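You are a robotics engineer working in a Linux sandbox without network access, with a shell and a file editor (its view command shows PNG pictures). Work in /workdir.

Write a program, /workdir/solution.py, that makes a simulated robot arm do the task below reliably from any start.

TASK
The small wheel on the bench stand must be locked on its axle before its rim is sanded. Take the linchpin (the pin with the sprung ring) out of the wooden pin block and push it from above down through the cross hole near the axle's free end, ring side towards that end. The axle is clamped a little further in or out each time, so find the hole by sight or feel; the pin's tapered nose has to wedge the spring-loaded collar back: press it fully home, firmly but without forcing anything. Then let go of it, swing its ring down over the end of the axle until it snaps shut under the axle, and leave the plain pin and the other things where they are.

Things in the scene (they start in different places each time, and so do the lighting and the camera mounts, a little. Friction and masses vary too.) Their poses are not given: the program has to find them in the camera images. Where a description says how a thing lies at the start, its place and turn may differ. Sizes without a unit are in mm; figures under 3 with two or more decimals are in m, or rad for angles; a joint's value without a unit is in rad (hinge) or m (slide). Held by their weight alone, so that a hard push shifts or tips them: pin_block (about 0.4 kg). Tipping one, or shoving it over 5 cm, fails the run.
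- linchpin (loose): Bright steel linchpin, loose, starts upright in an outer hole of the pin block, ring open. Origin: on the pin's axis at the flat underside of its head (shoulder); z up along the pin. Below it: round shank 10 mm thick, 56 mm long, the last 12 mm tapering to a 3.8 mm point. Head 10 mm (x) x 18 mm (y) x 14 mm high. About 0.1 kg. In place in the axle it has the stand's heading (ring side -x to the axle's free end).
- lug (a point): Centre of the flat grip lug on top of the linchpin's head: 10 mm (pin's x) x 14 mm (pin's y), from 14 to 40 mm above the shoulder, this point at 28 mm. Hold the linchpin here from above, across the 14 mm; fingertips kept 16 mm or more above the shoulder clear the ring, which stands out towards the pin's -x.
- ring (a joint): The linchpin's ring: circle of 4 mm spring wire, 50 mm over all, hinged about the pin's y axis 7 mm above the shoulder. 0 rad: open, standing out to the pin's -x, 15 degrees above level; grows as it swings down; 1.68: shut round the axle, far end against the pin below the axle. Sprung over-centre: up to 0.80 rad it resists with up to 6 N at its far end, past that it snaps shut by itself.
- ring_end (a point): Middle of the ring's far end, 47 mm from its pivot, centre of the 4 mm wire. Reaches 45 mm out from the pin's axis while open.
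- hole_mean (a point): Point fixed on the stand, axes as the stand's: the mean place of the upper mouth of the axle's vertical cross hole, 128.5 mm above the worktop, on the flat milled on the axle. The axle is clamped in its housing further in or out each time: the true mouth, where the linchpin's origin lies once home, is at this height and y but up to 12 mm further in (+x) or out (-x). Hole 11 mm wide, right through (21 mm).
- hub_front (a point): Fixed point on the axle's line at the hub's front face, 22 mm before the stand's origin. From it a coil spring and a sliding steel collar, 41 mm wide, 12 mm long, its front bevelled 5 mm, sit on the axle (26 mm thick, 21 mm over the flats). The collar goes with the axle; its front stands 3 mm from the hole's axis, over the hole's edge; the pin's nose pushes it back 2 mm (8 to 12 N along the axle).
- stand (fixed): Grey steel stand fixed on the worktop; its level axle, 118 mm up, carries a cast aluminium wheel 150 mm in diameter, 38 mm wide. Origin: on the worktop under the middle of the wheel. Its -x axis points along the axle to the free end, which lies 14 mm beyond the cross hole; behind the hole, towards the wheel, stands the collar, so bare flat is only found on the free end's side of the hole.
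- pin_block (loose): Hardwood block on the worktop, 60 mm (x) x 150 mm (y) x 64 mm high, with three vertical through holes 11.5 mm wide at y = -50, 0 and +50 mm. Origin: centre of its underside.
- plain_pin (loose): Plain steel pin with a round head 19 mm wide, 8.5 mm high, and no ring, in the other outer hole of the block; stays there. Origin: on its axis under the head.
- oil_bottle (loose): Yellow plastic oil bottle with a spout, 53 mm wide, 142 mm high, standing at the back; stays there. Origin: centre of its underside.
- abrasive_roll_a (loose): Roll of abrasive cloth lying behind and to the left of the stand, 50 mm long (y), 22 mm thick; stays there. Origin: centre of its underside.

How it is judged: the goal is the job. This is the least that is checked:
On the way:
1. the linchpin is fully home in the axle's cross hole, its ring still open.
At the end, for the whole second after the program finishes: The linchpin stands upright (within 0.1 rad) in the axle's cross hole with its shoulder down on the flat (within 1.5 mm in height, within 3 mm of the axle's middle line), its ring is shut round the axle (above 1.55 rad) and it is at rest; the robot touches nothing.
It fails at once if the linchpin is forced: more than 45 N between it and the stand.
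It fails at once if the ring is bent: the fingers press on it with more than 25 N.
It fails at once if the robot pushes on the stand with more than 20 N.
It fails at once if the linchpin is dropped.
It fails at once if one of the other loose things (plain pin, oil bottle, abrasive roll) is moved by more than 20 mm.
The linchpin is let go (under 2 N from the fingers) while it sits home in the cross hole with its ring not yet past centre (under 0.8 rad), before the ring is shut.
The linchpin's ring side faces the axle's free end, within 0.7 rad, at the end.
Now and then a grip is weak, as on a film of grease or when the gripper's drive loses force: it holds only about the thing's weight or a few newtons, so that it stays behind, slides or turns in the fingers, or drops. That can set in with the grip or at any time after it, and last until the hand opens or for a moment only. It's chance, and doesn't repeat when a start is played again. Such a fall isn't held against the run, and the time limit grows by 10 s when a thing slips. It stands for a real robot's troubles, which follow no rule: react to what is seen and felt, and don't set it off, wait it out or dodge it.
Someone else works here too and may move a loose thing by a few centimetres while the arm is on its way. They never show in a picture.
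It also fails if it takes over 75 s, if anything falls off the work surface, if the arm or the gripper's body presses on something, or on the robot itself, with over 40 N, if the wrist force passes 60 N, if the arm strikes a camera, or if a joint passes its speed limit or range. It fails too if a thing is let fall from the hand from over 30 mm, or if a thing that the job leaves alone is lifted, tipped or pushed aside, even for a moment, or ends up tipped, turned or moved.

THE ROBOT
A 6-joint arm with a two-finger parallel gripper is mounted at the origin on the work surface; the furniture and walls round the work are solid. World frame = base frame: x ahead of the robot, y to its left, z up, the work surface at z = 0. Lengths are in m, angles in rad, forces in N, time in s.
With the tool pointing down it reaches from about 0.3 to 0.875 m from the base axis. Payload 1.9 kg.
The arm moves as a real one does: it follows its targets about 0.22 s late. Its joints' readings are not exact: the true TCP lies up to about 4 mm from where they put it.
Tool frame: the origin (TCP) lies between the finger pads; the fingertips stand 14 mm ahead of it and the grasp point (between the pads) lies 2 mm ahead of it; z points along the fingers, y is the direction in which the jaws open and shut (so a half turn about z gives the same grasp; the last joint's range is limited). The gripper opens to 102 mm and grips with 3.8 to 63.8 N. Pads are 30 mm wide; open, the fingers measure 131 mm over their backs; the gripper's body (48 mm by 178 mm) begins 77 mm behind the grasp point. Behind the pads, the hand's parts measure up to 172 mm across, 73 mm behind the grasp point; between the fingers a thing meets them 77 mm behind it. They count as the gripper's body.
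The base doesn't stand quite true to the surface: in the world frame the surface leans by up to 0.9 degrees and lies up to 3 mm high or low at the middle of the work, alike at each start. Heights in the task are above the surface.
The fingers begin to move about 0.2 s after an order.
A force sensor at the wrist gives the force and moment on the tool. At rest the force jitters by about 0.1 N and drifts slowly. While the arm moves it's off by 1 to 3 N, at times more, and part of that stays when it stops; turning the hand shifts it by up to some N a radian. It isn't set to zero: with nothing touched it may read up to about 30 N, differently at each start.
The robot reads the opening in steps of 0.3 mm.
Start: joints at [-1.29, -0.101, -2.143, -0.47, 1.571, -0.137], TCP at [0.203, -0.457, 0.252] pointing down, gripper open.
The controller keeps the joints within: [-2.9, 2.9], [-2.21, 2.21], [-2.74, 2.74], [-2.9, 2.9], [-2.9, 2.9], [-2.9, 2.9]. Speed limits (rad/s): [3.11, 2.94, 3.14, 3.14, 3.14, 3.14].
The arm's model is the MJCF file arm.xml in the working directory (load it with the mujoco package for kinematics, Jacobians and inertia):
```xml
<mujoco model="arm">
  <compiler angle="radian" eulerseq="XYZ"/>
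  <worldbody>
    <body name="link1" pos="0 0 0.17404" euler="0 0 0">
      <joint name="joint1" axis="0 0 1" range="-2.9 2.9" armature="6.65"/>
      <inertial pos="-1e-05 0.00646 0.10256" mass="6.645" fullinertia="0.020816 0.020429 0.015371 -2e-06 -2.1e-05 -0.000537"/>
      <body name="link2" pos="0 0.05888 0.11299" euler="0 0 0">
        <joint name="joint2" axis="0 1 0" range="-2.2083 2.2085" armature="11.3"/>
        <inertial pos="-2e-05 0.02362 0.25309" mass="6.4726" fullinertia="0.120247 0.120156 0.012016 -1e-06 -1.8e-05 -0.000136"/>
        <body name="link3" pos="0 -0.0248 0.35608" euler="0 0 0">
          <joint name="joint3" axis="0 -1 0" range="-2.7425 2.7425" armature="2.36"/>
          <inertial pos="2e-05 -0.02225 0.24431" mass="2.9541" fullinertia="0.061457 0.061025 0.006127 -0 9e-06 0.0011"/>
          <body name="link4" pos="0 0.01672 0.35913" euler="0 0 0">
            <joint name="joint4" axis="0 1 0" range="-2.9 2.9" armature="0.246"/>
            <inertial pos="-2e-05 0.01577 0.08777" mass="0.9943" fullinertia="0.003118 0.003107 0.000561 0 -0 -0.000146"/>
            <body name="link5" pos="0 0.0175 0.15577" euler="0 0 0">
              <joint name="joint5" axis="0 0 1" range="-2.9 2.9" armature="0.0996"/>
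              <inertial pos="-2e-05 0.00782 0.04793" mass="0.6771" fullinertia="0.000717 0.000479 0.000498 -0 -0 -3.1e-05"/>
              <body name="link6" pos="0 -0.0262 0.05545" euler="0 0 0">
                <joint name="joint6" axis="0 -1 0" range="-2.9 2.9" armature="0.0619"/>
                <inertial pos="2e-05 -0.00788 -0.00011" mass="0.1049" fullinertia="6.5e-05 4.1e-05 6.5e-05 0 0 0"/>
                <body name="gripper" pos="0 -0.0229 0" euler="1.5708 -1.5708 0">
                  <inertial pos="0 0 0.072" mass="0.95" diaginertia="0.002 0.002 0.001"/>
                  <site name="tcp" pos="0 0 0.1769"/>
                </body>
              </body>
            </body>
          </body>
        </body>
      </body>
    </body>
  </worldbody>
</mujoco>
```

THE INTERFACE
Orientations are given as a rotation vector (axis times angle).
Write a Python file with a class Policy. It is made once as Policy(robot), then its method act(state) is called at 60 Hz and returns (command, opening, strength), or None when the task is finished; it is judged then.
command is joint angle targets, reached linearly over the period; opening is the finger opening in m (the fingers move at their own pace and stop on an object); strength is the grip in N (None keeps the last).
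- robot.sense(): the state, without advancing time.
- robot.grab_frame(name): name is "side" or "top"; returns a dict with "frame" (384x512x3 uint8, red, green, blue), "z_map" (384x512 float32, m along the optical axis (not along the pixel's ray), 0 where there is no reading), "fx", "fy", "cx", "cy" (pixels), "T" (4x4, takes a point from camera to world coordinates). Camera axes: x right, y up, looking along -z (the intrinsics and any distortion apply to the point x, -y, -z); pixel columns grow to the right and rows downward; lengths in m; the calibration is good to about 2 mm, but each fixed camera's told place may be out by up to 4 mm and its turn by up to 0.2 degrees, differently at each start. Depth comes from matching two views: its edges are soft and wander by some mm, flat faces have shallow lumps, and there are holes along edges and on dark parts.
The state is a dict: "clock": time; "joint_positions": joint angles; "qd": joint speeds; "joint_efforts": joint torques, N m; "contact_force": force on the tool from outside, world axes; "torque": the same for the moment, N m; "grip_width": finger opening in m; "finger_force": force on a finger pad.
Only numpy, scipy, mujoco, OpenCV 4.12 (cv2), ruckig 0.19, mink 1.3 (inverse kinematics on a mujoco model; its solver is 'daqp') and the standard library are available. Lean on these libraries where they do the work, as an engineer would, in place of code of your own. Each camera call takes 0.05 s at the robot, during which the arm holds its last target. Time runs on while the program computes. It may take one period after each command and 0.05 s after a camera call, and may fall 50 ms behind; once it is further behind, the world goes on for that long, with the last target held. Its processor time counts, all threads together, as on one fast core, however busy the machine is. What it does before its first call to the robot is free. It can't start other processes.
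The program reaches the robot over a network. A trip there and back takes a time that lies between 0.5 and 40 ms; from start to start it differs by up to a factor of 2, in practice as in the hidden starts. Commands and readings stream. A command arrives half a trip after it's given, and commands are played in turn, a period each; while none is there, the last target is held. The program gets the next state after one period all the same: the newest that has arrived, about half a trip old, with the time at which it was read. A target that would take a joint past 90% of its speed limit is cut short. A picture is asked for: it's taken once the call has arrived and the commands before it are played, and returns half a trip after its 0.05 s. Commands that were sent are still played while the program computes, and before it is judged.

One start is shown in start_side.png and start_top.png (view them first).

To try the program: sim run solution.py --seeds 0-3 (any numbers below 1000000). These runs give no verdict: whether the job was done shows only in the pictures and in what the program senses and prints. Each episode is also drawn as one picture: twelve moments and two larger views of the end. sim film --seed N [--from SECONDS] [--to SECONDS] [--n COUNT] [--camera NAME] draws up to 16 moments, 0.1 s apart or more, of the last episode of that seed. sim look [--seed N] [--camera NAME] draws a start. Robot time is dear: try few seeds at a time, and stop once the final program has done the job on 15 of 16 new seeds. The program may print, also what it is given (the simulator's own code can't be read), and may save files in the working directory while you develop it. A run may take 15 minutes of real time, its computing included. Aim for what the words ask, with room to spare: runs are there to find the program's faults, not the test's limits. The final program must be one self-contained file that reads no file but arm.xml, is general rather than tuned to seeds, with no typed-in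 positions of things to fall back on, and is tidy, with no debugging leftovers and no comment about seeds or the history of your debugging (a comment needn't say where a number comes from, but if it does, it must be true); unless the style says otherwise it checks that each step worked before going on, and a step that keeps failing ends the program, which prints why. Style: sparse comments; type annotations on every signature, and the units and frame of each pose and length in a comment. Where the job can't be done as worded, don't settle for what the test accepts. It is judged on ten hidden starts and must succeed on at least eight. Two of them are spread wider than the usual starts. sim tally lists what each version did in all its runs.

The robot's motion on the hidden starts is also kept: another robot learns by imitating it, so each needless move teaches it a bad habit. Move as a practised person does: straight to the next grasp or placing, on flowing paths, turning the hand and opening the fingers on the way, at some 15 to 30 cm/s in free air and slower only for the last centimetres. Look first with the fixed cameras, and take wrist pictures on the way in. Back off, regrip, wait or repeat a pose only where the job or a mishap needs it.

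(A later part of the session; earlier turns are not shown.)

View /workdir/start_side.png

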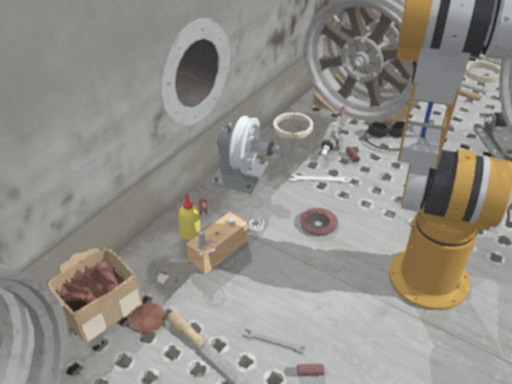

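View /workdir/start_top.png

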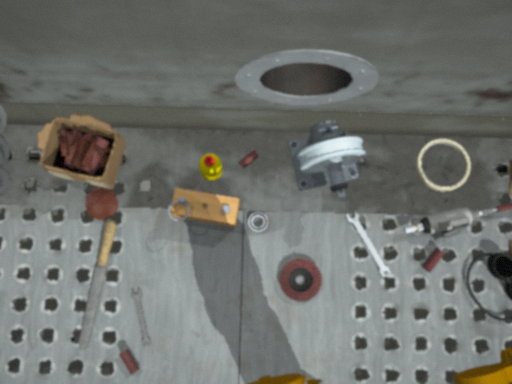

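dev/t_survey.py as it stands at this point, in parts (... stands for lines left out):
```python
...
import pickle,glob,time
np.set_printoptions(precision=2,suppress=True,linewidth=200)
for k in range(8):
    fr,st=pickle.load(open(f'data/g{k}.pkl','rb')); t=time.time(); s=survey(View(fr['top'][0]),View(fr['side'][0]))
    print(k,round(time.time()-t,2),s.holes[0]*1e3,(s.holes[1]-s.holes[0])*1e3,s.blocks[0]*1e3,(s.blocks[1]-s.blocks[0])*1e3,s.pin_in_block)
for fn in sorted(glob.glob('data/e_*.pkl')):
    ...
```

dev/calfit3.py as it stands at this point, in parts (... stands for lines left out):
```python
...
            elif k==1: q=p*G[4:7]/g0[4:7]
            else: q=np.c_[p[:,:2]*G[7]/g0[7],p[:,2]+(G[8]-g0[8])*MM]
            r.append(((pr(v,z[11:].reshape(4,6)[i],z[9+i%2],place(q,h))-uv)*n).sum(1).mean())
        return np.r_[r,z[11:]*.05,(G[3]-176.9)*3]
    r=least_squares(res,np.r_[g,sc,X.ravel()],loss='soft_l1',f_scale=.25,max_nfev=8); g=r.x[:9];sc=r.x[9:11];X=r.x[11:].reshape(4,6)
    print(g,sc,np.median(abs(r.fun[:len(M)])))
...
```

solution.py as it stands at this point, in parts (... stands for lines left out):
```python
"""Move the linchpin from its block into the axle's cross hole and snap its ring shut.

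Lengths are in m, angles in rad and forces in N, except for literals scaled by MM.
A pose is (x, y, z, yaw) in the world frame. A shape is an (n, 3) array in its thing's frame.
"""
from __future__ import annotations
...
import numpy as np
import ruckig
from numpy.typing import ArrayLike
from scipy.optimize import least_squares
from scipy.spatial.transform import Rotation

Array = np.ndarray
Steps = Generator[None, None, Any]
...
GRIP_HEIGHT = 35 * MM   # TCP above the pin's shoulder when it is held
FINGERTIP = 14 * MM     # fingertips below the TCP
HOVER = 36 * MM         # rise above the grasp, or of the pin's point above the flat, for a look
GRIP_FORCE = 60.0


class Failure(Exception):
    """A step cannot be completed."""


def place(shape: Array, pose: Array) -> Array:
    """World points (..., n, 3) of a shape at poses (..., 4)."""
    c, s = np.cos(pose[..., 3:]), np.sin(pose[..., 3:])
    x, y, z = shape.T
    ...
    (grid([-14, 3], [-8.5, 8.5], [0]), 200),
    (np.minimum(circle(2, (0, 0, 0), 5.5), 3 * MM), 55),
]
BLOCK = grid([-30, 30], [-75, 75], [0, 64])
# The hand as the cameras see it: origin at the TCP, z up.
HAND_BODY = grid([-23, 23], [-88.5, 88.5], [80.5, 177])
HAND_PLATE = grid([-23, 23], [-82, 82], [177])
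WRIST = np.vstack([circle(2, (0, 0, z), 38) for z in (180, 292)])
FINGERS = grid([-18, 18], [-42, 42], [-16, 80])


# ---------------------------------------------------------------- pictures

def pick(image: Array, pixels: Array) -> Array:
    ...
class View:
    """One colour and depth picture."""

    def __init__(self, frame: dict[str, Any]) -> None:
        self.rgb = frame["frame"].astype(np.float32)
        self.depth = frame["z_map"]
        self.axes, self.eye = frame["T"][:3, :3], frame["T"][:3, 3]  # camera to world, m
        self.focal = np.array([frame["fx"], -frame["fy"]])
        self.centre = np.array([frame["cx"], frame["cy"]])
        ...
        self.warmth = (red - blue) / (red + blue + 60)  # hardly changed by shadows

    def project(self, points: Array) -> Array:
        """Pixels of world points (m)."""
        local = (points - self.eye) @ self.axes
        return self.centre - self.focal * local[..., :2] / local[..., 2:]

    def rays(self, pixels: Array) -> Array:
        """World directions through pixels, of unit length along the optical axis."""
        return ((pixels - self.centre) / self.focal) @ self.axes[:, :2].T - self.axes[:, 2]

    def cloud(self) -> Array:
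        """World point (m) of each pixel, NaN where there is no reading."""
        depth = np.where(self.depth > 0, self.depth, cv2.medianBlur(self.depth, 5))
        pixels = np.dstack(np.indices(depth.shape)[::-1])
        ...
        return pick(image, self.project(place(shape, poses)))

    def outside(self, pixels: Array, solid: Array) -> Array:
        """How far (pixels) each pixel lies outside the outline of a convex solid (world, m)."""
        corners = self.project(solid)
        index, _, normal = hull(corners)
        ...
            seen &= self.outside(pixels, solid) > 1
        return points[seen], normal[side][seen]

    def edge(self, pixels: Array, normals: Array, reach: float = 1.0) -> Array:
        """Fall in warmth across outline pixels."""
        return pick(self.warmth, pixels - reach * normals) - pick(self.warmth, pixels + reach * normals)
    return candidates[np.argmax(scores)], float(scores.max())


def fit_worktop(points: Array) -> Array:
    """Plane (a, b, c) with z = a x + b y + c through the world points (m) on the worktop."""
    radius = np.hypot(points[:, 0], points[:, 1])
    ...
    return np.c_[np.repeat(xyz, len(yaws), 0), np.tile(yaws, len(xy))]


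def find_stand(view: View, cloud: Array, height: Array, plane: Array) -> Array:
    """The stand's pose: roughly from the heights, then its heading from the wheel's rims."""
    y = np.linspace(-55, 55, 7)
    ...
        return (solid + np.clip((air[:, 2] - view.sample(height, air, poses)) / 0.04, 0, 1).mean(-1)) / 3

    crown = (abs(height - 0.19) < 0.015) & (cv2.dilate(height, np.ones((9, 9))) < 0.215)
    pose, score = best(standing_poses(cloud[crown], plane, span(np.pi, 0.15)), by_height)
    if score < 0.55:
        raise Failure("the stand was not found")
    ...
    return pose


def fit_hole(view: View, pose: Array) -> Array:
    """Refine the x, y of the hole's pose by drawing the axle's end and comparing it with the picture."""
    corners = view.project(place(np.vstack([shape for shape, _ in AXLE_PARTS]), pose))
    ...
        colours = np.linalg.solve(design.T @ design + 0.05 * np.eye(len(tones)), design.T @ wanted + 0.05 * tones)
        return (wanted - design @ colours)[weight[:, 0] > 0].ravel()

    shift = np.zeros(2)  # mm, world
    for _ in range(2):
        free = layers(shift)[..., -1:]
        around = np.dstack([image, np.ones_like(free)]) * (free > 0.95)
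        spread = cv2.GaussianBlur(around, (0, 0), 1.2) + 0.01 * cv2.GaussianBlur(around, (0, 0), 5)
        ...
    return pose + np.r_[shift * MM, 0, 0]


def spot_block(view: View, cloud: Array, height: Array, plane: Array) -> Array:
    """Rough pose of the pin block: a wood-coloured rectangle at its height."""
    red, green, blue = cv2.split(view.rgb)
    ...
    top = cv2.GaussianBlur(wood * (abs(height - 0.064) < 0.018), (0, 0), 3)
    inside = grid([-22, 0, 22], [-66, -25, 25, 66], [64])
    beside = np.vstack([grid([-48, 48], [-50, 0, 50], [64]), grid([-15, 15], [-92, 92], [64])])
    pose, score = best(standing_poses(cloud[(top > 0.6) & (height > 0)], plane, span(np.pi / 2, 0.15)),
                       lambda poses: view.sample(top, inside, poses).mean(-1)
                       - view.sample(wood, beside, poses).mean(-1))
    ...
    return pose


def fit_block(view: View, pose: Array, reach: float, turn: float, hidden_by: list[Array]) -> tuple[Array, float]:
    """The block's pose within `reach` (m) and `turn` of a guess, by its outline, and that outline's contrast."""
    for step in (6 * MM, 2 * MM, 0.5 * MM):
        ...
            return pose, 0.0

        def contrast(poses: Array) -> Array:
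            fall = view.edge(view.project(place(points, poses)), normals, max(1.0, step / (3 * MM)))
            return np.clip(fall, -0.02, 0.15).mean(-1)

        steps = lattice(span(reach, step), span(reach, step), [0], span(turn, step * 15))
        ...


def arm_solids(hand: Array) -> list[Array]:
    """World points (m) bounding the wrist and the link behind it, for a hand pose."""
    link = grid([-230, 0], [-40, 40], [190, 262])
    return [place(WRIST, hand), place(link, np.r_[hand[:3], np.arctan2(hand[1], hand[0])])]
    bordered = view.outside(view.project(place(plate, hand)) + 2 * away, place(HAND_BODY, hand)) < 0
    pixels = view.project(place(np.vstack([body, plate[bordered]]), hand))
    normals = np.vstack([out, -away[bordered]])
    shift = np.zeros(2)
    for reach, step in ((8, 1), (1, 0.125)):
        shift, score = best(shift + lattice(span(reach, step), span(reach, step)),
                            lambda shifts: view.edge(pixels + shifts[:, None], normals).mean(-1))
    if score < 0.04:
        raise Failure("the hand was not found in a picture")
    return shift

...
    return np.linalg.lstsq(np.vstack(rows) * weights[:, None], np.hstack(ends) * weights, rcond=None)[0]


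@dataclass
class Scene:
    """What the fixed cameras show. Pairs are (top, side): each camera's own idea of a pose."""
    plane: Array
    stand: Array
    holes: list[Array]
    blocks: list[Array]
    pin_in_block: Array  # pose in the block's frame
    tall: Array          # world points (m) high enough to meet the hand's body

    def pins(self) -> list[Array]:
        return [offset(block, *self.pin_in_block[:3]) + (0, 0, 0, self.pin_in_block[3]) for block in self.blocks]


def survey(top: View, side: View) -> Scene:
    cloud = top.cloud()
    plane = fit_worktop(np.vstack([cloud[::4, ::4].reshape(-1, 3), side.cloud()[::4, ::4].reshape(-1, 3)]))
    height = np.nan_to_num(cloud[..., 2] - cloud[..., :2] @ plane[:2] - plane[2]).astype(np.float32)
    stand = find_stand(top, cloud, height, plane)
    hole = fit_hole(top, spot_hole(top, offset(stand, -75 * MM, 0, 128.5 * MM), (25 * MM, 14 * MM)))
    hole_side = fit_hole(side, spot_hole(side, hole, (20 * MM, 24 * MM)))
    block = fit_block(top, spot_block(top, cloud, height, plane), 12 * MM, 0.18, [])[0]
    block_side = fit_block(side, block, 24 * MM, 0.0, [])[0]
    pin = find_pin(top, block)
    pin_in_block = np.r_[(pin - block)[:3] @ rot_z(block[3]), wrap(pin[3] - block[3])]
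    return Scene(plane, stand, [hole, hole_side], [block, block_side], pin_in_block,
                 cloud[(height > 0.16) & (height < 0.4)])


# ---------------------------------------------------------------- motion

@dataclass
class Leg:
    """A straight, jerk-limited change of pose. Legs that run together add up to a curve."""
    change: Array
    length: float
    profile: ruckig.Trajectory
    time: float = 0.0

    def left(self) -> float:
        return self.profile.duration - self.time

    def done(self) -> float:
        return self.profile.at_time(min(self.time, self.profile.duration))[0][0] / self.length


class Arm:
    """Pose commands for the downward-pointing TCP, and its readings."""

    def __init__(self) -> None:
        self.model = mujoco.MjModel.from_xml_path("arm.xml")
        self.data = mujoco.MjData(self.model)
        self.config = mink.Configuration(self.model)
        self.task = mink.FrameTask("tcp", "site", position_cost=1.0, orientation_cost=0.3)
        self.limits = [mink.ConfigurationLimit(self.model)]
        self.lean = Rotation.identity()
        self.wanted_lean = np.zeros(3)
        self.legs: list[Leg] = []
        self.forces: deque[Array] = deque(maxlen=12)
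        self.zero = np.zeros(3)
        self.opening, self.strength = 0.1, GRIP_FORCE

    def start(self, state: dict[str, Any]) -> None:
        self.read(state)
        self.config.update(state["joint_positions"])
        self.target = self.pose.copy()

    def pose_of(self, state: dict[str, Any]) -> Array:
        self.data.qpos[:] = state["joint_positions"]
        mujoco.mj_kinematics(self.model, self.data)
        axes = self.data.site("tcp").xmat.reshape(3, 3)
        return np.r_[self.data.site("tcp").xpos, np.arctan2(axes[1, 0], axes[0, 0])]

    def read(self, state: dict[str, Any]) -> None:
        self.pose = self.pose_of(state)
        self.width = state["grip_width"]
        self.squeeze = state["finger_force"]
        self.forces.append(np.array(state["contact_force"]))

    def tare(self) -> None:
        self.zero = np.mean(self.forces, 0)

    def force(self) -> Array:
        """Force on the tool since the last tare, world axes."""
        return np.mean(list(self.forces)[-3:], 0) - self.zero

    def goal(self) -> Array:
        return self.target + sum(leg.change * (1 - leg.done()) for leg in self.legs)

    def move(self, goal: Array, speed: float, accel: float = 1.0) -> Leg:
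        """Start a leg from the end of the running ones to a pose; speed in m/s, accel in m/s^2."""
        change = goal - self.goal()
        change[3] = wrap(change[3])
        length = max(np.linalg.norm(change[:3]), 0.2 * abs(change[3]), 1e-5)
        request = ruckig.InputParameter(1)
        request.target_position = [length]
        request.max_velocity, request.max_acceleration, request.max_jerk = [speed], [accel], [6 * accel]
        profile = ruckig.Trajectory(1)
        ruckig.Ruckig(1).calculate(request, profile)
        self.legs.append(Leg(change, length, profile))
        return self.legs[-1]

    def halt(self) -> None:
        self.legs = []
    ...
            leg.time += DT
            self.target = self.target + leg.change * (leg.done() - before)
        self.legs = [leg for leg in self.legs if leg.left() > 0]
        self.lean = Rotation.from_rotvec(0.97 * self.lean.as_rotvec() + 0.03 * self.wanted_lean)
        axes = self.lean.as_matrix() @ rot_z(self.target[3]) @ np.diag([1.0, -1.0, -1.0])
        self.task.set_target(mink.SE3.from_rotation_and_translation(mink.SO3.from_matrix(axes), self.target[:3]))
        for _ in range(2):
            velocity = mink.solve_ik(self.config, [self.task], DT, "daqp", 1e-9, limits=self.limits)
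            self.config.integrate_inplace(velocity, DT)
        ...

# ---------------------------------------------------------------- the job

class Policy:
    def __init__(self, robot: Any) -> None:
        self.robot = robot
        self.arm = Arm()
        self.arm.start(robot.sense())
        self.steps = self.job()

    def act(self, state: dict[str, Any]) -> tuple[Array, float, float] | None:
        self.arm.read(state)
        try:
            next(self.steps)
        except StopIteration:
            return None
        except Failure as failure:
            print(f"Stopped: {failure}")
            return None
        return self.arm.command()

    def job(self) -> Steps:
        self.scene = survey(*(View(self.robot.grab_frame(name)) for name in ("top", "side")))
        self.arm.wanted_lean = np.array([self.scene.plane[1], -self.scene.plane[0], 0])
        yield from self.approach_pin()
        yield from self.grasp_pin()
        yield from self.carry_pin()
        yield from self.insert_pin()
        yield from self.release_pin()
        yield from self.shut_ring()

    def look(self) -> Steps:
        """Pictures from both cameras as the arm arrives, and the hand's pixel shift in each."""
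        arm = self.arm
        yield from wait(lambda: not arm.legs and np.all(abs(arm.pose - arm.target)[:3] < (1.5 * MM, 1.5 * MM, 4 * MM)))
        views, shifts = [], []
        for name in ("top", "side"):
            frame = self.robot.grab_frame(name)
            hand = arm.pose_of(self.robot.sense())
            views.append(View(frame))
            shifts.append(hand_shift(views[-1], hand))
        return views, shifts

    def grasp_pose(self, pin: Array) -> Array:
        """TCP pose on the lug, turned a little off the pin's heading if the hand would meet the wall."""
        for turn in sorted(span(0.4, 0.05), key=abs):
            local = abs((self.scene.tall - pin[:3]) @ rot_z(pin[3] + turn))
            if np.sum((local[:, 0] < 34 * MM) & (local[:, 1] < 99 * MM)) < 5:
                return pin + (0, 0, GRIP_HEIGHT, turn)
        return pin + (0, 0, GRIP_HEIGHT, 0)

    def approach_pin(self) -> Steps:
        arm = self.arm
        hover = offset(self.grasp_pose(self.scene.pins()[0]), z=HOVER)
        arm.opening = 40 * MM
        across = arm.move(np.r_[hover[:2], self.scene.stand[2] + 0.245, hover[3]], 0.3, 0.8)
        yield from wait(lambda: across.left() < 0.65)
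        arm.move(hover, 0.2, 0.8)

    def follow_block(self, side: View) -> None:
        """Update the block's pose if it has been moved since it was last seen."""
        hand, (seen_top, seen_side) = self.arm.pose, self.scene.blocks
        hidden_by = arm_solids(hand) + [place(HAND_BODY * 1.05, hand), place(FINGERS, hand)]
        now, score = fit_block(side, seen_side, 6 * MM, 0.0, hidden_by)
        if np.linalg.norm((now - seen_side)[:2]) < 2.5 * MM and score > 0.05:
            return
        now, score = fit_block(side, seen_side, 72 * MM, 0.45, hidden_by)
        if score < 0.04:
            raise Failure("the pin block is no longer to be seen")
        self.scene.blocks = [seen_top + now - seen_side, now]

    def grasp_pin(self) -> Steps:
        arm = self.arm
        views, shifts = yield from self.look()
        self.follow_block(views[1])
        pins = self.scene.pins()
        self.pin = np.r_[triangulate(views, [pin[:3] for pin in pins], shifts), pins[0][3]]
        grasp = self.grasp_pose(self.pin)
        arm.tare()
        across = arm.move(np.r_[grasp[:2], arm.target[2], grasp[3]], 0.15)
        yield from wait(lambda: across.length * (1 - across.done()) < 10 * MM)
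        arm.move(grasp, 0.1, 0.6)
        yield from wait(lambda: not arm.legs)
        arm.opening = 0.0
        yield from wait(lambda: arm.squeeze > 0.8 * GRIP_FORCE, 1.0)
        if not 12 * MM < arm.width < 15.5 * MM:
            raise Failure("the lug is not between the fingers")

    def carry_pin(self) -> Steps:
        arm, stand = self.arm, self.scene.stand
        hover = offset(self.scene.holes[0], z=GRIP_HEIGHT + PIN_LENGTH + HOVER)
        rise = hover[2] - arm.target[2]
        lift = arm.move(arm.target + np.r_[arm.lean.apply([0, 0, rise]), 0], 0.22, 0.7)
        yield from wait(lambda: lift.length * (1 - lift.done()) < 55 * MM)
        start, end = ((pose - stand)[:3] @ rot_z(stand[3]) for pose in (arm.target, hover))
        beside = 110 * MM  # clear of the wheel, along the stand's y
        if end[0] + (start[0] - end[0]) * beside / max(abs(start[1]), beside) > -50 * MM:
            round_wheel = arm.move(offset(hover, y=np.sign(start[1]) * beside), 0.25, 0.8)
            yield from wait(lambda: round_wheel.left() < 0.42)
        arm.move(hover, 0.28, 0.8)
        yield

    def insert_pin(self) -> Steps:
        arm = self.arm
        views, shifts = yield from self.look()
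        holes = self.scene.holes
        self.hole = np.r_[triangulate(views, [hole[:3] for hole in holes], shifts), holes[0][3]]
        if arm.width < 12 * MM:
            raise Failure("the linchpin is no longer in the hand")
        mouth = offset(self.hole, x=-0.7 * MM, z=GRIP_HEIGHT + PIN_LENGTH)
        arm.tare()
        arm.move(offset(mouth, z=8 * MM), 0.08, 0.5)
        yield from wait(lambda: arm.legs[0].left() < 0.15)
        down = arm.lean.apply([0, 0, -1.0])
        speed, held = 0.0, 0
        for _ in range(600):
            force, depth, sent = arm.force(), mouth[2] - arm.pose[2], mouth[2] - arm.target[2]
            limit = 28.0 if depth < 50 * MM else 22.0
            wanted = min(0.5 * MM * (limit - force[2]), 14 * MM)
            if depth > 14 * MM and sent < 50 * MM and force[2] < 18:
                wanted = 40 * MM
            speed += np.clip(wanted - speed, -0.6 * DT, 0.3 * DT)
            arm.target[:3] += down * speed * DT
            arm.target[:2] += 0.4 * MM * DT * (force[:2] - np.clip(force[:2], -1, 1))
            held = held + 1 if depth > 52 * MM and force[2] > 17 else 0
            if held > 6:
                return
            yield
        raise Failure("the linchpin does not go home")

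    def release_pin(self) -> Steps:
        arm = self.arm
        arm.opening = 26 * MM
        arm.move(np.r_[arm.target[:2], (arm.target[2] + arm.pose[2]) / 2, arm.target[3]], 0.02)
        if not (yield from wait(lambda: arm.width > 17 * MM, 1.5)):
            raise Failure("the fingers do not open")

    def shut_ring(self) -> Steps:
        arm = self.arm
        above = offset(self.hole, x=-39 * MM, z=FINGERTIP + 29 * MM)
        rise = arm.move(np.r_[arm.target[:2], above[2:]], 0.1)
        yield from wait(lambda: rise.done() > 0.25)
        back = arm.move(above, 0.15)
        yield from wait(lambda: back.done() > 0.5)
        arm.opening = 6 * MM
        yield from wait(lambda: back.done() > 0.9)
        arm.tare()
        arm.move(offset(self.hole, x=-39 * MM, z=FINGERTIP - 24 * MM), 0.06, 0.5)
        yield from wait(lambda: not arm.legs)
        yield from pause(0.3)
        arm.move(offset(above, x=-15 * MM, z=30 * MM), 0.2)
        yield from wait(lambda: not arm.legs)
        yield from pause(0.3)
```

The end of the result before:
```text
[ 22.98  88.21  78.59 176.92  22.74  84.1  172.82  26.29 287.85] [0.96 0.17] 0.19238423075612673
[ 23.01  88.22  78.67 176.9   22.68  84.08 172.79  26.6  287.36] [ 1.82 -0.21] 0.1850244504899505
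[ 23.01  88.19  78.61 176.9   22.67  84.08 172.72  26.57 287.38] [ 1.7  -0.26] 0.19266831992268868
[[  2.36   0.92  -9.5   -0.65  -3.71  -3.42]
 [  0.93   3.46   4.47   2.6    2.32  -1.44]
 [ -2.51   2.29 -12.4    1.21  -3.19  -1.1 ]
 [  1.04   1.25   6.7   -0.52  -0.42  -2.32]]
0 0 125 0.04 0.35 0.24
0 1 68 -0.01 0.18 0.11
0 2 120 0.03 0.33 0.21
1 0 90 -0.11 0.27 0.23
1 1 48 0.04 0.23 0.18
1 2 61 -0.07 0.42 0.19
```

```bash
cd /workdir; sed -i 's/(G\[3\]-176.9)\*3\]/(G[3]-G[6])*3]/; s/z\[11:\]\*.05/z[11:]*.25/' dev/calfit3.py; python dev/calfit3.py; cp solution.py dev/v1.py
python - <<'E'
import re
s=open('solution.py').read()
def sub(a,b):
    global s
    assert s.count(a)==1,(s.count(a),a); s=s.replace(a,b)
def between(a,b,new):
    global s
    i=s.index(a); j=s.index(b,i) if b else len(s); s=s[:i]+new+s[j:]
sub('''A pose is (x, y, z, yaw) in the world frame. A shape is an (n, 3) array in its thing's frame.''',
'''Points and poses (x, y, z, yaw) are in the bench frame: the world frame levelled so that the
worktop is z = 0. A shape is an (n, 3) array of points in its thing's own frame.''')
s=s.replace('World points (..., n, 3)','Bench points (..., n, 3)').replace('Pixels of world points','Pixels of bench points').replace('World directions','Bench directions').replace('World point (m)','Bench point (m)').replace('solid (world, m)','solid (bench, m)').replace('World points (m) bounding','Bench points (m) bounding')
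between('BLOCK = grid','# ---------------------------------------------------------------- pictures','''BLOCK = grid([-30, 30], [-75, 75], [0, 64])
# The hand as the cameras see it: origin at the TCP, z up.
HAND_BODY = grid([-23, 23], [-88.3, 88.3], [79, 173])
HAND_PLATE = grid([-22.7, 22.7], [-84.1, 84.1], [173])
WRIST = np.vstack([circle(2, (0, 0, z), 38) for z in (176, 290)])
FINGERS = grid([-18, 18], [-42, 42], [-16, 80])


''')
sub('''    def __init__(self, frame: dict[str, Any]) -> None:
''','''    def __init__(self, frame: dict[str, Any], bench: Array) -> None:
        """`bench` is the 4 x 4 transform (m) from the bench frame to the world frame."""
        camera = np.linalg.inv(bench) @ frame["T"]
''')
sub('frame["T"][:3, :3], frame["T"][:3, 3]  # camera to world, m','camera[:3, :3], camera[:3, 3]  # camera to bench, m')
between('    def edge(self','def best(','''
def fall(image: Array, pixels: Array, normals: Array, reach: float = 1.0) -> Array:
    """How much an image falls across outline pixels, from `reach` pixels inside to as far outside."""
    return pick(image, pixels - reach * normals) - pick(image, pixels + reach * normals)


''')
sub('\n\n\ndef fall','\n\n\ndef fall') if '\n\n\ndef fall' in s else None
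between('def fit_worktop','def find_stand','''def fit_bench(views: list[View]) -> Array:
    """Transform (4 x 4, m) from the bench frame to the frame that the views are given in."""
    points = np.vstack([view.cloud()[::4, ::4].reshape(-1, 3) for view in views])
    radius = np.hypot(points[:, 0], points[:, 1])
    points = points[(abs(points[:, 2]) < 0.025) & (radius > 0.25) & (radius < 0.7) & (points[:, 0] > 0.15)]
    design = np.c_[points[:, :2], np.ones(len(points))]
    keep = np.ones(len(points), bool)
    for _ in range(6):
        plane = np.linalg.lstsq(design[keep], points[keep, 2], rcond=None)[0]
        keep = abs(points[:, 2] - design @ plane) < 7 * MM
    bench = np.eye(4)
    bench[:3, :3] = Rotation.from_rotvec([plane[1], -plane[0], 0]).as_matrix()
    bench[2, 3] = plane[2]
    return bench


def standing_poses(points: Array, yaws: Array, what: str) -> Array:
    """Poses on the worktop under bench points (m), thinned to an 8 mm grid."""
    xy = np.unique(np.round(points[:, :2] / (8 * MM)), axis=0) * 8 * MM
    if not len(xy):
        raise Failure(f"the {what} was not found")
    return np.c_[np.repeat(xy, len(yaws), 0), np.zeros(len(xy) * len(yaws)), np.tile(yaws, len(xy))]


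''')
s=s.replace('height: Array, plane: Array)','height: Array)').replace('cloud[crown], plane, span(np.pi, 0.15))','cloud[crown], span(np.pi, 0.15), "stand")').replace('(height > 0)], plane, span(np.pi / 2, 0.15))','(height > 0)], span(np.pi / 2, 0.15), "pin block")')
between('def fit_hole','def spot_block','''def fit_drawing(view: View, parts: list[tuple[Array, float]], pose: Array, turn: bool) -> Array:
    """Refine a pose's x, y (and yaw if `turn`) by drawing the parts and comparing with the picture."""
    corners = view.project(place(np.vstack([shape for shape, _ in parts]), pose))
    u0, v0 = np.maximum(corners.min(0).astype(int) - 5, 0)
    u1, v1 = np.minimum(corners.max(0).astype(int) + 7, view.depth.shape[::-1])
    image = view.rgb[v0:v1, u0:u1]
    pixels = lattice(np.arange(v0, v1), np.arange(u0, u1))[:, ::-1]
    tones = np.array([[tone] for _, tone in parts])
    units = np.array([[MM, 0, 0, 0], [0, MM, 0, 0], [0, 0, 0, 0.02]])[:2 + turn]

    def layers(change: Array) -> Array:
        free, shares = np.ones(len(pixels)), []
        for shape, _ in parts[::-1]:
            cover = np.clip(0.5 - view.outside(pixels, place(shape, pose + change @ units)), 0, 1)
            shares.append(cover * free)
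            free = free * (1 - cover)
        stack = np.stack(shares[::-1] + [free], -1).reshape(*image.shape[:2], -1)
        return cv2.GaussianBlur(stack, (0, 0), 0.9, borderType=cv2.BORDER_REPLICATE)

    def residual(change: Array, backdrop: Array, weight: Array) -> Array:
        shares = layers(change)
        wanted = (image - shares[..., -1:] * backdrop).reshape(-1, 3) * weight
        design = shares[..., :-1].reshape(len(wanted), -1) * weight
        colours = np.linalg.solve(design.T @ design + 0.05 * np.eye(len(tones)), design.T @ wanted + 0.05 * tones)
        return (wanted - design @ colours)[weight[:, 0] > 0].ravel()

    for _ in range(2):
        start = np.zeros(len(units))
        free = layers(start)[..., -1:]
        around = np.dstack([image, np.ones_like(free)]) * (free > 0.95)
        spread = cv2.GaussianBlur(around, (0, 0), 1.2) + 0.01 * cv2.GaussianBlur(around, (0, 0), 5)
        backdrop = spread[..., :3] / (spread[..., 3:] + 1e-9)
        weight = np.clip(1.5 - 1.6 * free, 0, 1).reshape(-1, 1)
        fit = least_squares(residual, start, args=(backdrop, weight), loss="soft_l1", f_scale=8, max_nfev=4)
        pose = pose + fit.x @ units
    return pose


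def block_parts(view: View, pose: Array) -> list[tuple[Array, float]]:
    """The block's faces, its empty hole and the pins' heads, as for AXLE_PARTS."""
    near = np.sign(((view.eye - pose[:3]) @ rot_z(pose[3]))[1])
    heads = [(np.vstack([circle(2, (0, y, z), 9, 10) for z in (64, 72)]), 170) for y in (-50, 50)]
    return [(BLOCK, 110), (grid([-30, 30], [75 * near], [0, 64]), 110), (grid([-30, 30], [-75, 75], [64]), 180),
            (circle(2, (0, 0, 64), 5.75, 10), 50)] + heads


''')
s=s.replace('def fit_block(','def fit_outline(')
sub('''            fall = view.edge(view.project(place(points, poses)), normals, max(1.0, step / (3 * MM)))
            return np.clip(fall, -0.02, 0.15).mean(-1)''','''            pixels = view.project(place(points, poses))
            return np.clip(fall(view.warmth, pixels, normals, max(1.0, step / (3 * MM))), -0.02, 0.15).mean(-1)''')
sub('''    shift = np.zeros(2)
    for reach''','''    orange = 0.5 * view.rgb[..., 0] - view.rgb[..., 2]
    shift = np.zeros(2)
    for reach''')
sub('view.edge(pixels + shifts[:, None], normals)','fall(orange, pixels + shifts[:, None], normals)')
sub('''    if score < 0.04:
        raise Failure("the hand''','''    if score < 12:
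        raise Failure("the hand''')
between('@dataclass\nclass Scene','# ---------------------------------------------------------------- motion','''@dataclass
class Scene:
    """What the fixed cameras show. Lists are (top, side): each camera's own idea of a pose."""
    stand: Array
    holes: list[Array]
    pins: list[Array]
    outline: Array  # the block's pose by its outline in the side view
    tall: Array     # bench points (m) high enough to meet the hand's body


def survey(top: View, side: View) -> Scene:
    cloud = top.cloud()
    height = np.nan_to_num(cloud[..., 2]).astype(np.float32)
    stand = find_stand(top, cloud, height)
    hole = spot_hole(top, offset(stand, -75 * MM, 0, 128.5 * MM), (25 * MM, 14 * MM))
    hole = fit_drawing(top, AXLE_PARTS, hole, False)
    hole_side = fit_drawing(side, AXLE_PARTS, spot_hole(side, hole, (20 * MM, 24 * MM)), False)
    block = fit_outline(top, spot_block(top, cloud, height), 12 * MM, 0.18, [])[0]
    block = fit_drawing(top, block_parts(top, block), block, True)
    outline = fit_outline(side, block, 24 * MM, 0.0, [])[0]
    block_side = fit_drawing(side, block_parts(side, block), np.r_[outline[:3], block[3]], False)
    pin = find_pin(top, block)
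    return Scene(stand, [hole, hole_side], [pin, pin + block_side - block], outline,
                 cloud[(height > 0.16) & (height < 0.4)])


# ---------------------------------------------------------------- feeling for the hole

def stop_depth(x: Array, y: Array) -> tuple[Array, Array]:
    """Depth (mm) under the flat at which the point meets resistance at x, y (mm, hole's frame), and
    whether that is the collar's wedging in the hole."""
    beside = np.maximum(abs(y) - 1.5, 0)
    radius = np.where(x > 1.5, np.minimum(14 + x, 20.5), 13.0)
    radius = np.where(x > 16.5, 16.0, radius)
    depth = 10.5 - np.sqrt(np.maximum(radius ** 2 - beside ** 2, 0))
    depth = np.where(x > 1.5, depth, np.maximum(depth, 0))
    depth = np.where((x < -15.5) | (beside > radius), MISS_DEPTH, depth)
    enters = (np.hypot(np.minimum(x, 0), y) < 3.6) & (x < 2.5)
    return np.where(enters, 9.5, depth), enters


class Belief:
    """Odds of the pin's point being off its expected place by x, y, z (mm, hole's frame)."""

    def __init__(self) -> None:
        self.error = lattice(span(20, 1), span(8, 1), np.arange(-18, 9, 1.5))
        self.odds = np.ones(len(self.error))
        for error, (usual, slipped) in zip(self.error.T, ((1.7, 8), (1.8, 3.5), (2, 9))):
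            self.odds *= 0.9 * norm.pdf(error, 0, usual) + 0.1 * norm.pdf(error, 0, slipped)

    def outcomes(self, aim: Array) -> tuple[Array, Array]:
        depth, enters = stop_depth(aim[0] + self.error[:, 0], aim[1] + self.error[:, 1])
        return np.where(depth < MISS_DEPTH, depth + self.error[:, 2], MISS_DEPTH), enters

    def felt(self, aim: Array, depth: float) -> float:
        """Note a stop at `depth` (mm) under `aim` (mm); returns the chance that it is in the hole."""
        expected, enters = self.outcomes(aim)
        self.odds *= np.exp(-0.5 * ((expected - depth) / 1.8) ** 2) + 0.003
        return self.odds[enters].sum() / self.odds.sum()

    def missed(self, aim: Array, sure: bool) -> None:
        self.odds[self.outcomes(aim)[1]] *= 0.02 if sure else 0.7

    def next_aim(self) -> Array:
        """The x, y (mm, hole's frame) most likely to enter."""
        odds = self.odds.reshape(41, 17, -1).sum(2)
        spots = lattice(span(20, 1), span(8, 1))
        enters = stop_depth(*lattice(span(5, 1), span(5, 1)).T)[1].reshape(11, 11)
        return -spots[np.argmax(correlate(odds, gaussian_filter(enters * 1.0, 0.8), mode="constant"))]


''')
sub('from scipy.optimize import least_squares\nfrom scipy.spatial.transform import Rotation\n','from scipy.ndimage import correlate, gaussian_filter\nfrom scipy.optimize import least_squares\nfrom scipy.spatial.transform import Rotation\nfrom scipy.stats import norm\n')
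sub('GRIP_FORCE = 60.0\n','''GRIP_FORCE = 60.0
MISS_DEPTH = 24.0       # mm under the flat: a point that gets this far unresisted has missed the axle
''')
sub('''        self.lean = Rotation.identity()
        self.wanted_lean = np.zeros(3)
''','')
between('    def start(self','    def tare','''    def start(self, state: dict[str, Any], bench: Array) -> None:
        """`bench` is the 4 x 4 transform (m) from the bench frame to the world frame."""
        self.bench = bench
        self.pose = self.pose_of(state)
        self.read(state)
        self.config.update(state["joint_positions"])
        self.target = self.pose.copy()
        self.tilt = -Rotation.from_matrix(bench[:3, :3]).as_rotvec()  # off the bench's vertical, fades

    def pose_of(self, state: dict[str, Any]) -> Array:
        self.data.qpos[:] = state["joint_positions"]
        mujoco.mj_kinematics(self.model, self.data)
        site, level = self.data.site("tcp"), self.bench[:3, :3].T
        axes = level @ site.xmat.reshape(3, 3)
        return np.r_[level @ (site.xpos - self.bench[:3, 3]), np.arctan2(axes[1, 0], axes[0, 0])]

    def read(self, state: dict[str, Any]) -> None:
        self.pose = self.pose_of(state)
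        self.speed = np.linalg.norm(state["qd"][:4] * np.array([0.5, 0.5, 0.4, 0.25]))  # roughly, m/s
        self.width = state["grip_width"]
        self.squeeze = state["finger_force"]
        self.forces.append(state["contact_force"] @ self.bench[:3, :3])

''')
sub('''        self.pose = self.pose_of(state)
        self.read(state)''','''        self.read(state)''')
sub('since the last tare, world axes','since the last tare, bench axes')
sub('[6 * accel]','[8 * accel]')
between('        self.lean = Rotation.from_rotvec(0.97','        for _ in range(2):\n            velocity','''        self.tilt *= 0.95
        axes = Rotation.from_rotvec(self.tilt).as_matrix() @ rot_z(self.target[3]) @ np.diag([1.0, -1.0, -1.0])
        tcp = mink.SE3.from_rotation_and_translation(mink.SO3.from_matrix(axes), self.target[:3])
        self.task.set_target(mink.SE3.from_matrix(self.bench) @ tcp)
''')
between('class Policy:',None,'''class Policy:
    def __init__(self, robot: Any) -> None:
        self.robot = robot
        self.arm = Arm()
        frames = [robot.grab_frame(name) for name in ("top", "side")]
        self.bench = fit_bench([View(frame, np.eye(4)) for frame in frames])
        self.arm.start(robot.sense(), self.bench)
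        self.steps = self.job([View(frame, self.bench) for frame in frames])

    def act(self, state: dict[str, Any]) -> tuple[Array, float, float] | None:
        self.arm.read(state)
        try:
            next(self.steps)
        except StopIteration:
            return None
        except Failure as failure:
            print(f"Stopped: {failure}.")
            return None
        return self.arm.command()

    def job(self, views: list[View]) -> Steps:
        self.scene = survey(*views)
        yield from self.approach_pin()
        for _ in range(4):
            if (yield from self.grasp_pin()) and (yield from self.draw_pin()):
                break
            yield from self.back_off()
        else:
            raise Failure("the linchpin cannot be drawn from the block")
        yield from self.carry_pin()
        yield from self.insert_pin()
        yield from self.release_pin()
        yield from self.shut_ring()

    def holding(self) -> bool:
        return 12 * MM < self.arm.width < 16 * MM

    def look(self) -> Steps:
        """Pictures from both cameras as the arm arrives, and the hand's pixel shift in each."""
        arm = self.arm
        yield from wait(lambda: not arm.legs and arm.speed < 0.03 and np.all(abs(arm.pose - arm.target) < 0.01))
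        views, shifts, before = [], [], arm.pose
        for name in ("top", "side"):
            frame = self.robot.grab_frame(name)
            after = arm.pose_of(self.robot.sense())
            views.append(View(frame, self.bench))
            shifts.append(hand_shift(views[-1], (before + after) / 2))
            before = after
        return views, shifts

    def grasp_pose(self, pin: Array) -> Array:
        """TCP pose on the lug, turned a little off the pin's heading if the hand would meet the wall."""
        for turn in sorted(span(0.4, 0.05), key=abs):
            local = abs((self.scene.tall - pin[:3]) @ rot_z(pin[3] + turn))
            if np.sum((local[:, 0] < 34 * MM) & (local[:, 1] < 99 * MM)) < 5:
                return pin + (0, 0, GRIP_HEIGHT, turn)
        return pin + (0, 0, GRIP_HEIGHT, 0)

    def approach_pin(self) -> Steps:
        arm = self.arm
        hover = offset(self.grasp_pose(self.scene.pins[0]), z=HOVER)
        arm.opening = 40 * MM
        across = arm.move(np.r_[hover[:2], 0.245, hover[3]], 0.3, 0.8)
        yield from wait(lambda: across.left() < 0.6)
        arm.move(hover, 0.22, 0.8)

    def follow_block(self, side: View) -> None:
        """Move the pin's pose along with the block if that has been shifted since it was last seen."""
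        hand, scene = self.arm.pose, self.scene
        hidden_by = arm_solids(hand) + [place(HAND_BODY * 1.05, hand), place(FINGERS, hand)]
        now, score = fit_outline(side, scene.outline, 72 * MM, 0.45, hidden_by)
        if score < 0.04:
            raise Failure("the pin block is no longer to be seen")
        change = now - scene.outline
        if np.linalg.norm(change[:2]) > 2.5 * MM or abs(change[3]) > 0.08:
            lever = (scene.pins[1] - scene.outline)[:3]
            scene.pins = [pin + change + np.r_[rot_z(change[3]) @ lever - lever, 0] for pin in scene.pins]
            scene.outline = now

    def grasp_pin(self) -> Steps:
        """From above the pin, close on its lug; returns whether it is held."""
        arm = self.arm
        views, shifts = yield from self.look()
        self.follow_block(views[1])
        pins = self.scene.pins
        self.pin = np.r_[triangulate(views, [pin[:3] for pin in pins], shifts), pins[0][3]]
        grasp = self.grasp_pose(self.pin)
        arm.tare()
        across = arm.move(np.r_[grasp[:2], arm.target[2], grasp[3]], 0.15)
        yield from wait(lambda: across.length * (1 - across.done()) < 10 * MM)
        arm.move(grasp, 0.09, 0.8)
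        yield from wait(lambda: not arm.legs or arm.force()[2] > 7)
        if arm.legs:
            return False
        arm.opening = 0.0
        yield from wait(lambda: arm.squeeze > 0.8 * GRIP_FORCE or arm.width < 10 * MM, 0.7)
        return self.holding() and arm.squeeze > 0.5 * GRIP_FORCE

    def back_off(self) -> Steps:
        """Open the hand and return to the look above the pin."""
        arm = self.arm
        arm.halt()
        arm.opening = 40 * MM
        if self.holding():
            yield from wait(lambda: arm.width > 17 * MM, 1.0)
        arm.move(offset(self.grasp_pose(self.pin), z=HOVER), 0.15)

    def above_hole(self) -> Array:
        return offset(self.scene.holes[0], z=GRIP_HEIGHT + PIN_LENGTH + HOVER)

    def draw_pin(self) -> Steps:
        """Lift the pin out of the block; returns whether it came along."""
        arm = self.arm
        start = arm.target[2]
        lift = arm.move(np.r_[arm.target[:2], self.above_hole()[2], arm.target[3]], 0.22, 0.7)

        def slipping() -> bool:
            weak = arm.squeeze < 0.4 * GRIP_FORCE and arm.target[2] - start < PIN_LENGTH - 15 * MM
            return weak or not self.holding()

        yield from wait(lambda: slipping() or lift.length * (1 - lift.done()) < 55 * MM)
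        return not slipping()

    def carry_pin(self) -> Steps:
        arm, stand, hover = self.arm, self.scene.stand, self.above_hole()
        start, end = ((pose - stand)[:3] @ rot_z(stand[3]) for pose in (arm.target, hover))
        beside = 110 * MM  # clear of the wheel, along the stand's y
        if end[0] + (start[0] - end[0]) * beside / max(abs(start[1]), beside) > -50 * MM:
            round_wheel = arm.move(offset(hover, y=np.sign(start[1]) * beside), 0.25, 0.8)
            yield from wait(lambda: round_wheel.left() < 0.42)
        arm.move(hover, 0.28, 0.8)
        yield from wait(lambda: not arm.legs or not self.holding())
        if not self.holding():
            raise Failure("the linchpin has fallen from the hand")

    def depth(self, pose: Array) -> float:
        """How far (m) a TCP pose puts the pin's point under the axle's flat."""
        return self.hole[2] + GRIP_HEIGHT + PIN_LENGTH - pose[2]

    def over_hole(self, aim: Array, depth: float) -> Array:
        """TCP pose that puts the pin's point at `aim` (mm, hole's frame) and `depth` (m)."""
        return offset(self.hole, *aim * MM, GRIP_HEIGHT + PIN_LENGTH - depth)

    def sink(self, wanted: float) -> Steps:
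        """One period of descent, ramping to a speed (m/s) and yielding to sideways force."""
        arm = self.arm
        self.sinking += np.clip(wanted - self.sinking, -0.6 * DT, 0.3 * DT)
        side = arm.force()[:2]
        arm.target[:3] += DT * np.r_[0.6 * MM * (side - np.clip(side, -0.8, 0.8)), -self.sinking]
        if not self.holding():
            raise Failure("the linchpin has slipped from the hand at the axle")
        yield

    def insert_pin(self) -> Steps:
        arm, holes = self.arm, self.scene.holes
        views, shifts = yield from self.look()
        self.hole = np.r_[triangulate(views, [hole[:3] for hole in holes], shifts), holes[0][3]]
        arm.tare()
        belief, aim = Belief(), np.array([-0.5, 0.0])
        leg = arm.move(self.over_hole(aim, -6 * MM), 0.08, 0.8)
        for _ in range(10):
            yield from wait(lambda: leg.left() < 0.12)
            self.sinking = 0.0
            while arm.force()[2] < 6 and self.depth(arm.pose) < MISS_DEPTH * MM:
                yield from self.sink(14 * MM)
            touch = self.depth(arm.pose)
            worth_pressing = belief.felt(aim, touch / MM) > 0.3 and touch < MISS_DEPTH * MM
            if worth_pressing and (yield from self.press_home()):
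                return
            belief.missed(aim, worth_pressing)
            aim = belief.next_aim()
            arm.halt()
            clear = min(touch - 9 * MM, -9 * MM)
            rise = arm.move(arm.target + (0, 0, self.depth(arm.target) - clear, 0), 0.06, 1.5)
            yield from wait(lambda: rise.done() > 0.8)
            leg = arm.move(self.over_hole(aim, clear), 0.06)
        raise Failure("the cross hole was not found by feel")

    def press_home(self) -> Steps:
        """Wedge the collar back and seat the shoulder; returns False if the point is not in the hole."""
        arm = self.arm
        wedge, stalled = self.depth(arm.pose), 0.0
        while self.depth(arm.pose) < wedge + 7 * MM:
            force = arm.force()
            if force[2] < 3:
                wedge = self.depth(arm.pose)
            stalled += DT * (force[2] > 23)
            if stalled > 0.5 or wedge > MISS_DEPTH * MM or np.linalg.norm(force[:2]) > 12:
                return False
            yield from self.sink(min(0.5 * MM * (28 - force[2]), 12 * MM))
        drag: deque[float] = deque([arm.force()[2]], maxlen=30)
        for _ in range(round(6 / DT)):
            force, inside = arm.force()[2], self.depth(arm.pose) - wedge
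            drag.append(force)
            extra = force - np.median(drag)
            if inside > 41 * MM and (extra > 3.5 or force > 24):
                return True
            fast = self.depth(arm.target) < wedge + 41 * MM and force < 22
            yield from self.sink(40 * MM if fast else min(7 * MM, 0.6 * MM * (30 - force)))
        raise Failure("the linchpin sticks on its way into the hole")

    def release_pin(self) -> Steps:
        arm = self.arm
        arm.opening = 26 * MM
        arm.move(np.r_[arm.pose[:3], arm.target[3]], 0.02)
        if not (yield from wait(lambda: arm.width > 16 * MM, 1.5)):
            raise Failure("the fingers do not open")

    def shut_ring(self) -> Steps:
        arm = self.arm
        clear = self.hole[2] + FINGERTIP + 29 * MM  # TCP height with the fingertips over the open ring
        for reach in (39 * MM, 43 * MM, 35 * MM):
            rise = arm.move(np.r_[arm.target[:2], clear, arm.target[3]], 0.12)
            yield from wait(lambda: clear - arm.target[2] < 7 * MM)
            back = arm.move(offset(self.hole, x=-reach, z=clear - self.hole[2]), 0.15)
            yield from wait(lambda: back.done() > 0.5)
            arm.opening = 6 * MM
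            yield from wait(lambda: back.done() > 0.9)
            arm.move(offset(self.hole, x=-reach, z=FINGERTIP - 26 * MM), 0.06, 0.6)
            yield from pause(0.2)
            arm.tare()
            resisted = np.inf  # lowest fingertip height (m) over the flat at which the ring pushed back
            while arm.legs or arm.pose[2] - arm.target[2] > 2.5 * MM:
                if np.linalg.norm(arm.force()) > 14:
                    break
                if arm.force()[2] > 2.5:
                    resisted = arm.pose[2] - FINGERTIP - self.hole[2]
                yield
            arm.halt()
            if resisted < -6 * MM and arm.force()[2] < 2.5:
                arm.move(offset(self.hole, x=-reach - 15 * MM, z=FINGERTIP + 55 * MM), 0.2)
                yield from wait(lambda: not arm.legs and arm.speed < 0.03)
                return
        raise Failure("the ring does not snap shut")
''')
open('solution.py','w').write(s)
E
cat > dev/t_survey.py <<'E'
import sys; sys.path.insert(0,'.')
from solution import *
import pickle,glob,time
np.set_printoptions(precision=2,suppress=True,linewidth=200)
arm=Arm()
for k in range(8):
    fr,st=pickle.load(open(f'data/g{k}.pkl','rb')); t=time.time(); F=[fr['top'][0],fr['side'][0]]; B=fit_bench([View(f,np.eye(4)) for f in F]); s=survey(*[View(f,B) for f in F])
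    print(k,round(time.time()-t,2),s.holes[0]*1e3,(s.holes[1]-s.holes[0])*1e3,s.pins[0]*1e3,(s.pins[1]-s.pins[0])*1e3)
for fn in sorted(glob.glob('data/r_*.pkl')):
    log,pics,ex=pickle.load(open(fn,'rb')); F=[p[1] for p in pics[:2]]; B=fit_bench([View(f,np.eye(4)) for f in F]); s=survey(*[View(f,B) for f in F]); arm.start(pics[0][2],B); print(fn)
    for i,T,k in((2,s.pins,'pin'),(4,s.holes,'hole')):
        V=[View(p[1],B) for p in pics[i:i+2]]; sh=[hand_shift(v,arm.pose_of(p[2])) for v,p in zip(V,pics[i:i+2])]
        p=triangulate(V,[x[:3] for x in T],sh); w=B[:3,:3]@p+B[:3,3]
        print('  ',k,*sh,(w-ex[k][:3])@rot_z(ex[k][3])*1e3,'miss',[v.project(p)-v.project(x[:3])+d for v,x,d in zip(V,T,sh)][1])
b=Belief(); print(b.next_aim()); 
for d in(-8,-4,0,3,5,7,10,14,18): b=Belief(); t=time.time(); p=b.felt(np.array([-.5,0]),d); b.missed(np.array([-.5,0]),p>.3); print(d,round(p,2),b.next_aim(),round(time.time()-t,4))
E
OMP_NUM_THREADS=1 python dev/t_survey.py
```

```text
[ 23.07  88.42  81.48 177.32  22.91  84.07 175.77  26.07 290.78] [0.48 0.03] 0.2099200756868356
[ 23.04  88.4   79.24 174.94  22.8   84.06 173.38  26.33 287.95] [ 0.88 -0.04] 0.20388125317013098
[ 23.07  88.37  78.39 174.4   22.83  84.07 172.56  26.33 287.16] [ 1.01 -0.03] 0.20808842438370773
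[[ 1.13  0.66 -2.08 -0.38 -3.94 -3.16]
 [ 0.58  1.2   2.05  2.68  0.53 -0.64]
 [-3.13  2.3  -4.82  1.24 -2.94 -0.94]
 [ 1.66 -0.65  5.72 -0.02 -0.55 -1.95]]
0 0 124 0.02 0.39 0.31
0 1 67 -0.02 0.17 0.1
0 2 121 0.08 0.34 0.23
1 0 90 -0.05 0.28 0.18
1 1 48 0.07 0.21 0.17
1 2 62 -0.14 0.42 0.27
0 0.3 [482.38 -54.09 128.5  350.  ] [-0.39 -3.41  0.    0.  ] [ 424.09  184.53   64.   -460.  ] [ 0.09 -2.52  0.    0.  ]
1 0.27 [ 500.22 -120.53  128.5  -420.  ] [-12.79  17.81   0.     0.  ] [ 495.16  285.23   64.   -240.  ] [-12.2   10.23   0.     0.  ]
2 0.25 [ 452.17 -103.63  128.5    90.  ] [-0.16  2.47  0.    0.  ] [458.39 328.92  64.   -80.  ] [-0.26  3.19  0.    0.  ]
3 0.26 [ 497.85  -76.95  128.5  -300.  ] [ 0.73 10.17  0.    0.  ] [ 531.51  288.77   64.   -740.  ] [-1.26  7.24  0.    0.  ]
4 0.29 [ 513.23  -42.49  128.5  -160.  ] [-3.19  8.49  0.    0.  ] [ 427.32  349.01   64.   -700.  ] [-1.93  4.55  0.    0.  ]
5 0.25 [ 432.62  -65.95  128.5  -130.  ] [-3.72  9.15  0.    0.  ] [604.09 200.94  64.   140.  ] [-3.93  8.45  0.    0.  ]
6 0.25 [ 513.06  -83.41  128.5  -340.  ] [ 1.   10.03  0.    0.  ] [ 482.21  183.98   64.   -620.  ] [-0.28  5.87  0.    0.  ]
7 0.23 [ 498.98  -20.28  128.5  -210.  ] [-3.68  6.73  0.    0.  ] [547.09 267.26  64.   300.  ] [-4.73  6.36  0.    0.  ]
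data/r_1.1417.pkl
   pin [-1.62 -3.38] [-3.75 -0.38] [-2.11 -2.34 -5.99] miss [0.8  0.17]
   hole [ 0.5  -2.88] [-3.12  0.  ] [-0.92 -0.93 -4.93] miss [0.6 0.1]
data/r_1.1516.pkl
   pin [ 0.5  -0.88] [-0.38 -3.  ] [-3.39  1.54 -5.85] miss [0.02 0.01]
   hole [ 2.62 -1.25] [ 0.38 -3.25] [-0.84 -0.79 -5.45] miss [-0.18 -0.03]
data/r_1.2224.pkl
   pin [-2.62  0.25] [ 0.25 -2.5 ] [-2.13 -0.9  -5.7 ] miss [0.32 0.05]
   hole [-1.5   0.38] [ 0.62 -2.25] [-0.87 -1.1  -7.52] miss [-0.25 -0.03]
data/r_1.3347.pkl
   pin [-0.88 -3.  ] [-0.75  1.12] [-3.88  0.89 -4.52] miss [0.31 0.05]
   hole [ 1.38 -2.5 ] [-0.38  1.12] [-1.48 -1.36 -5.17] miss [0.02 0.  ]
[0 0]
-8 0.07 [-4  0] 0.0008
-4 0.09 [-3  0] 0.0008
0 0.1 [3 0] 0.0008
3 0.4 [3 0] 0.0007
5 0.86 [3 0] 0.0008
7 0.98 [1 0] 0.0008
10 1.0 [0 0] 0.0007
14 0.99 [0 0] 0.0007
18 0.93 [-2  0] 0.0007
```

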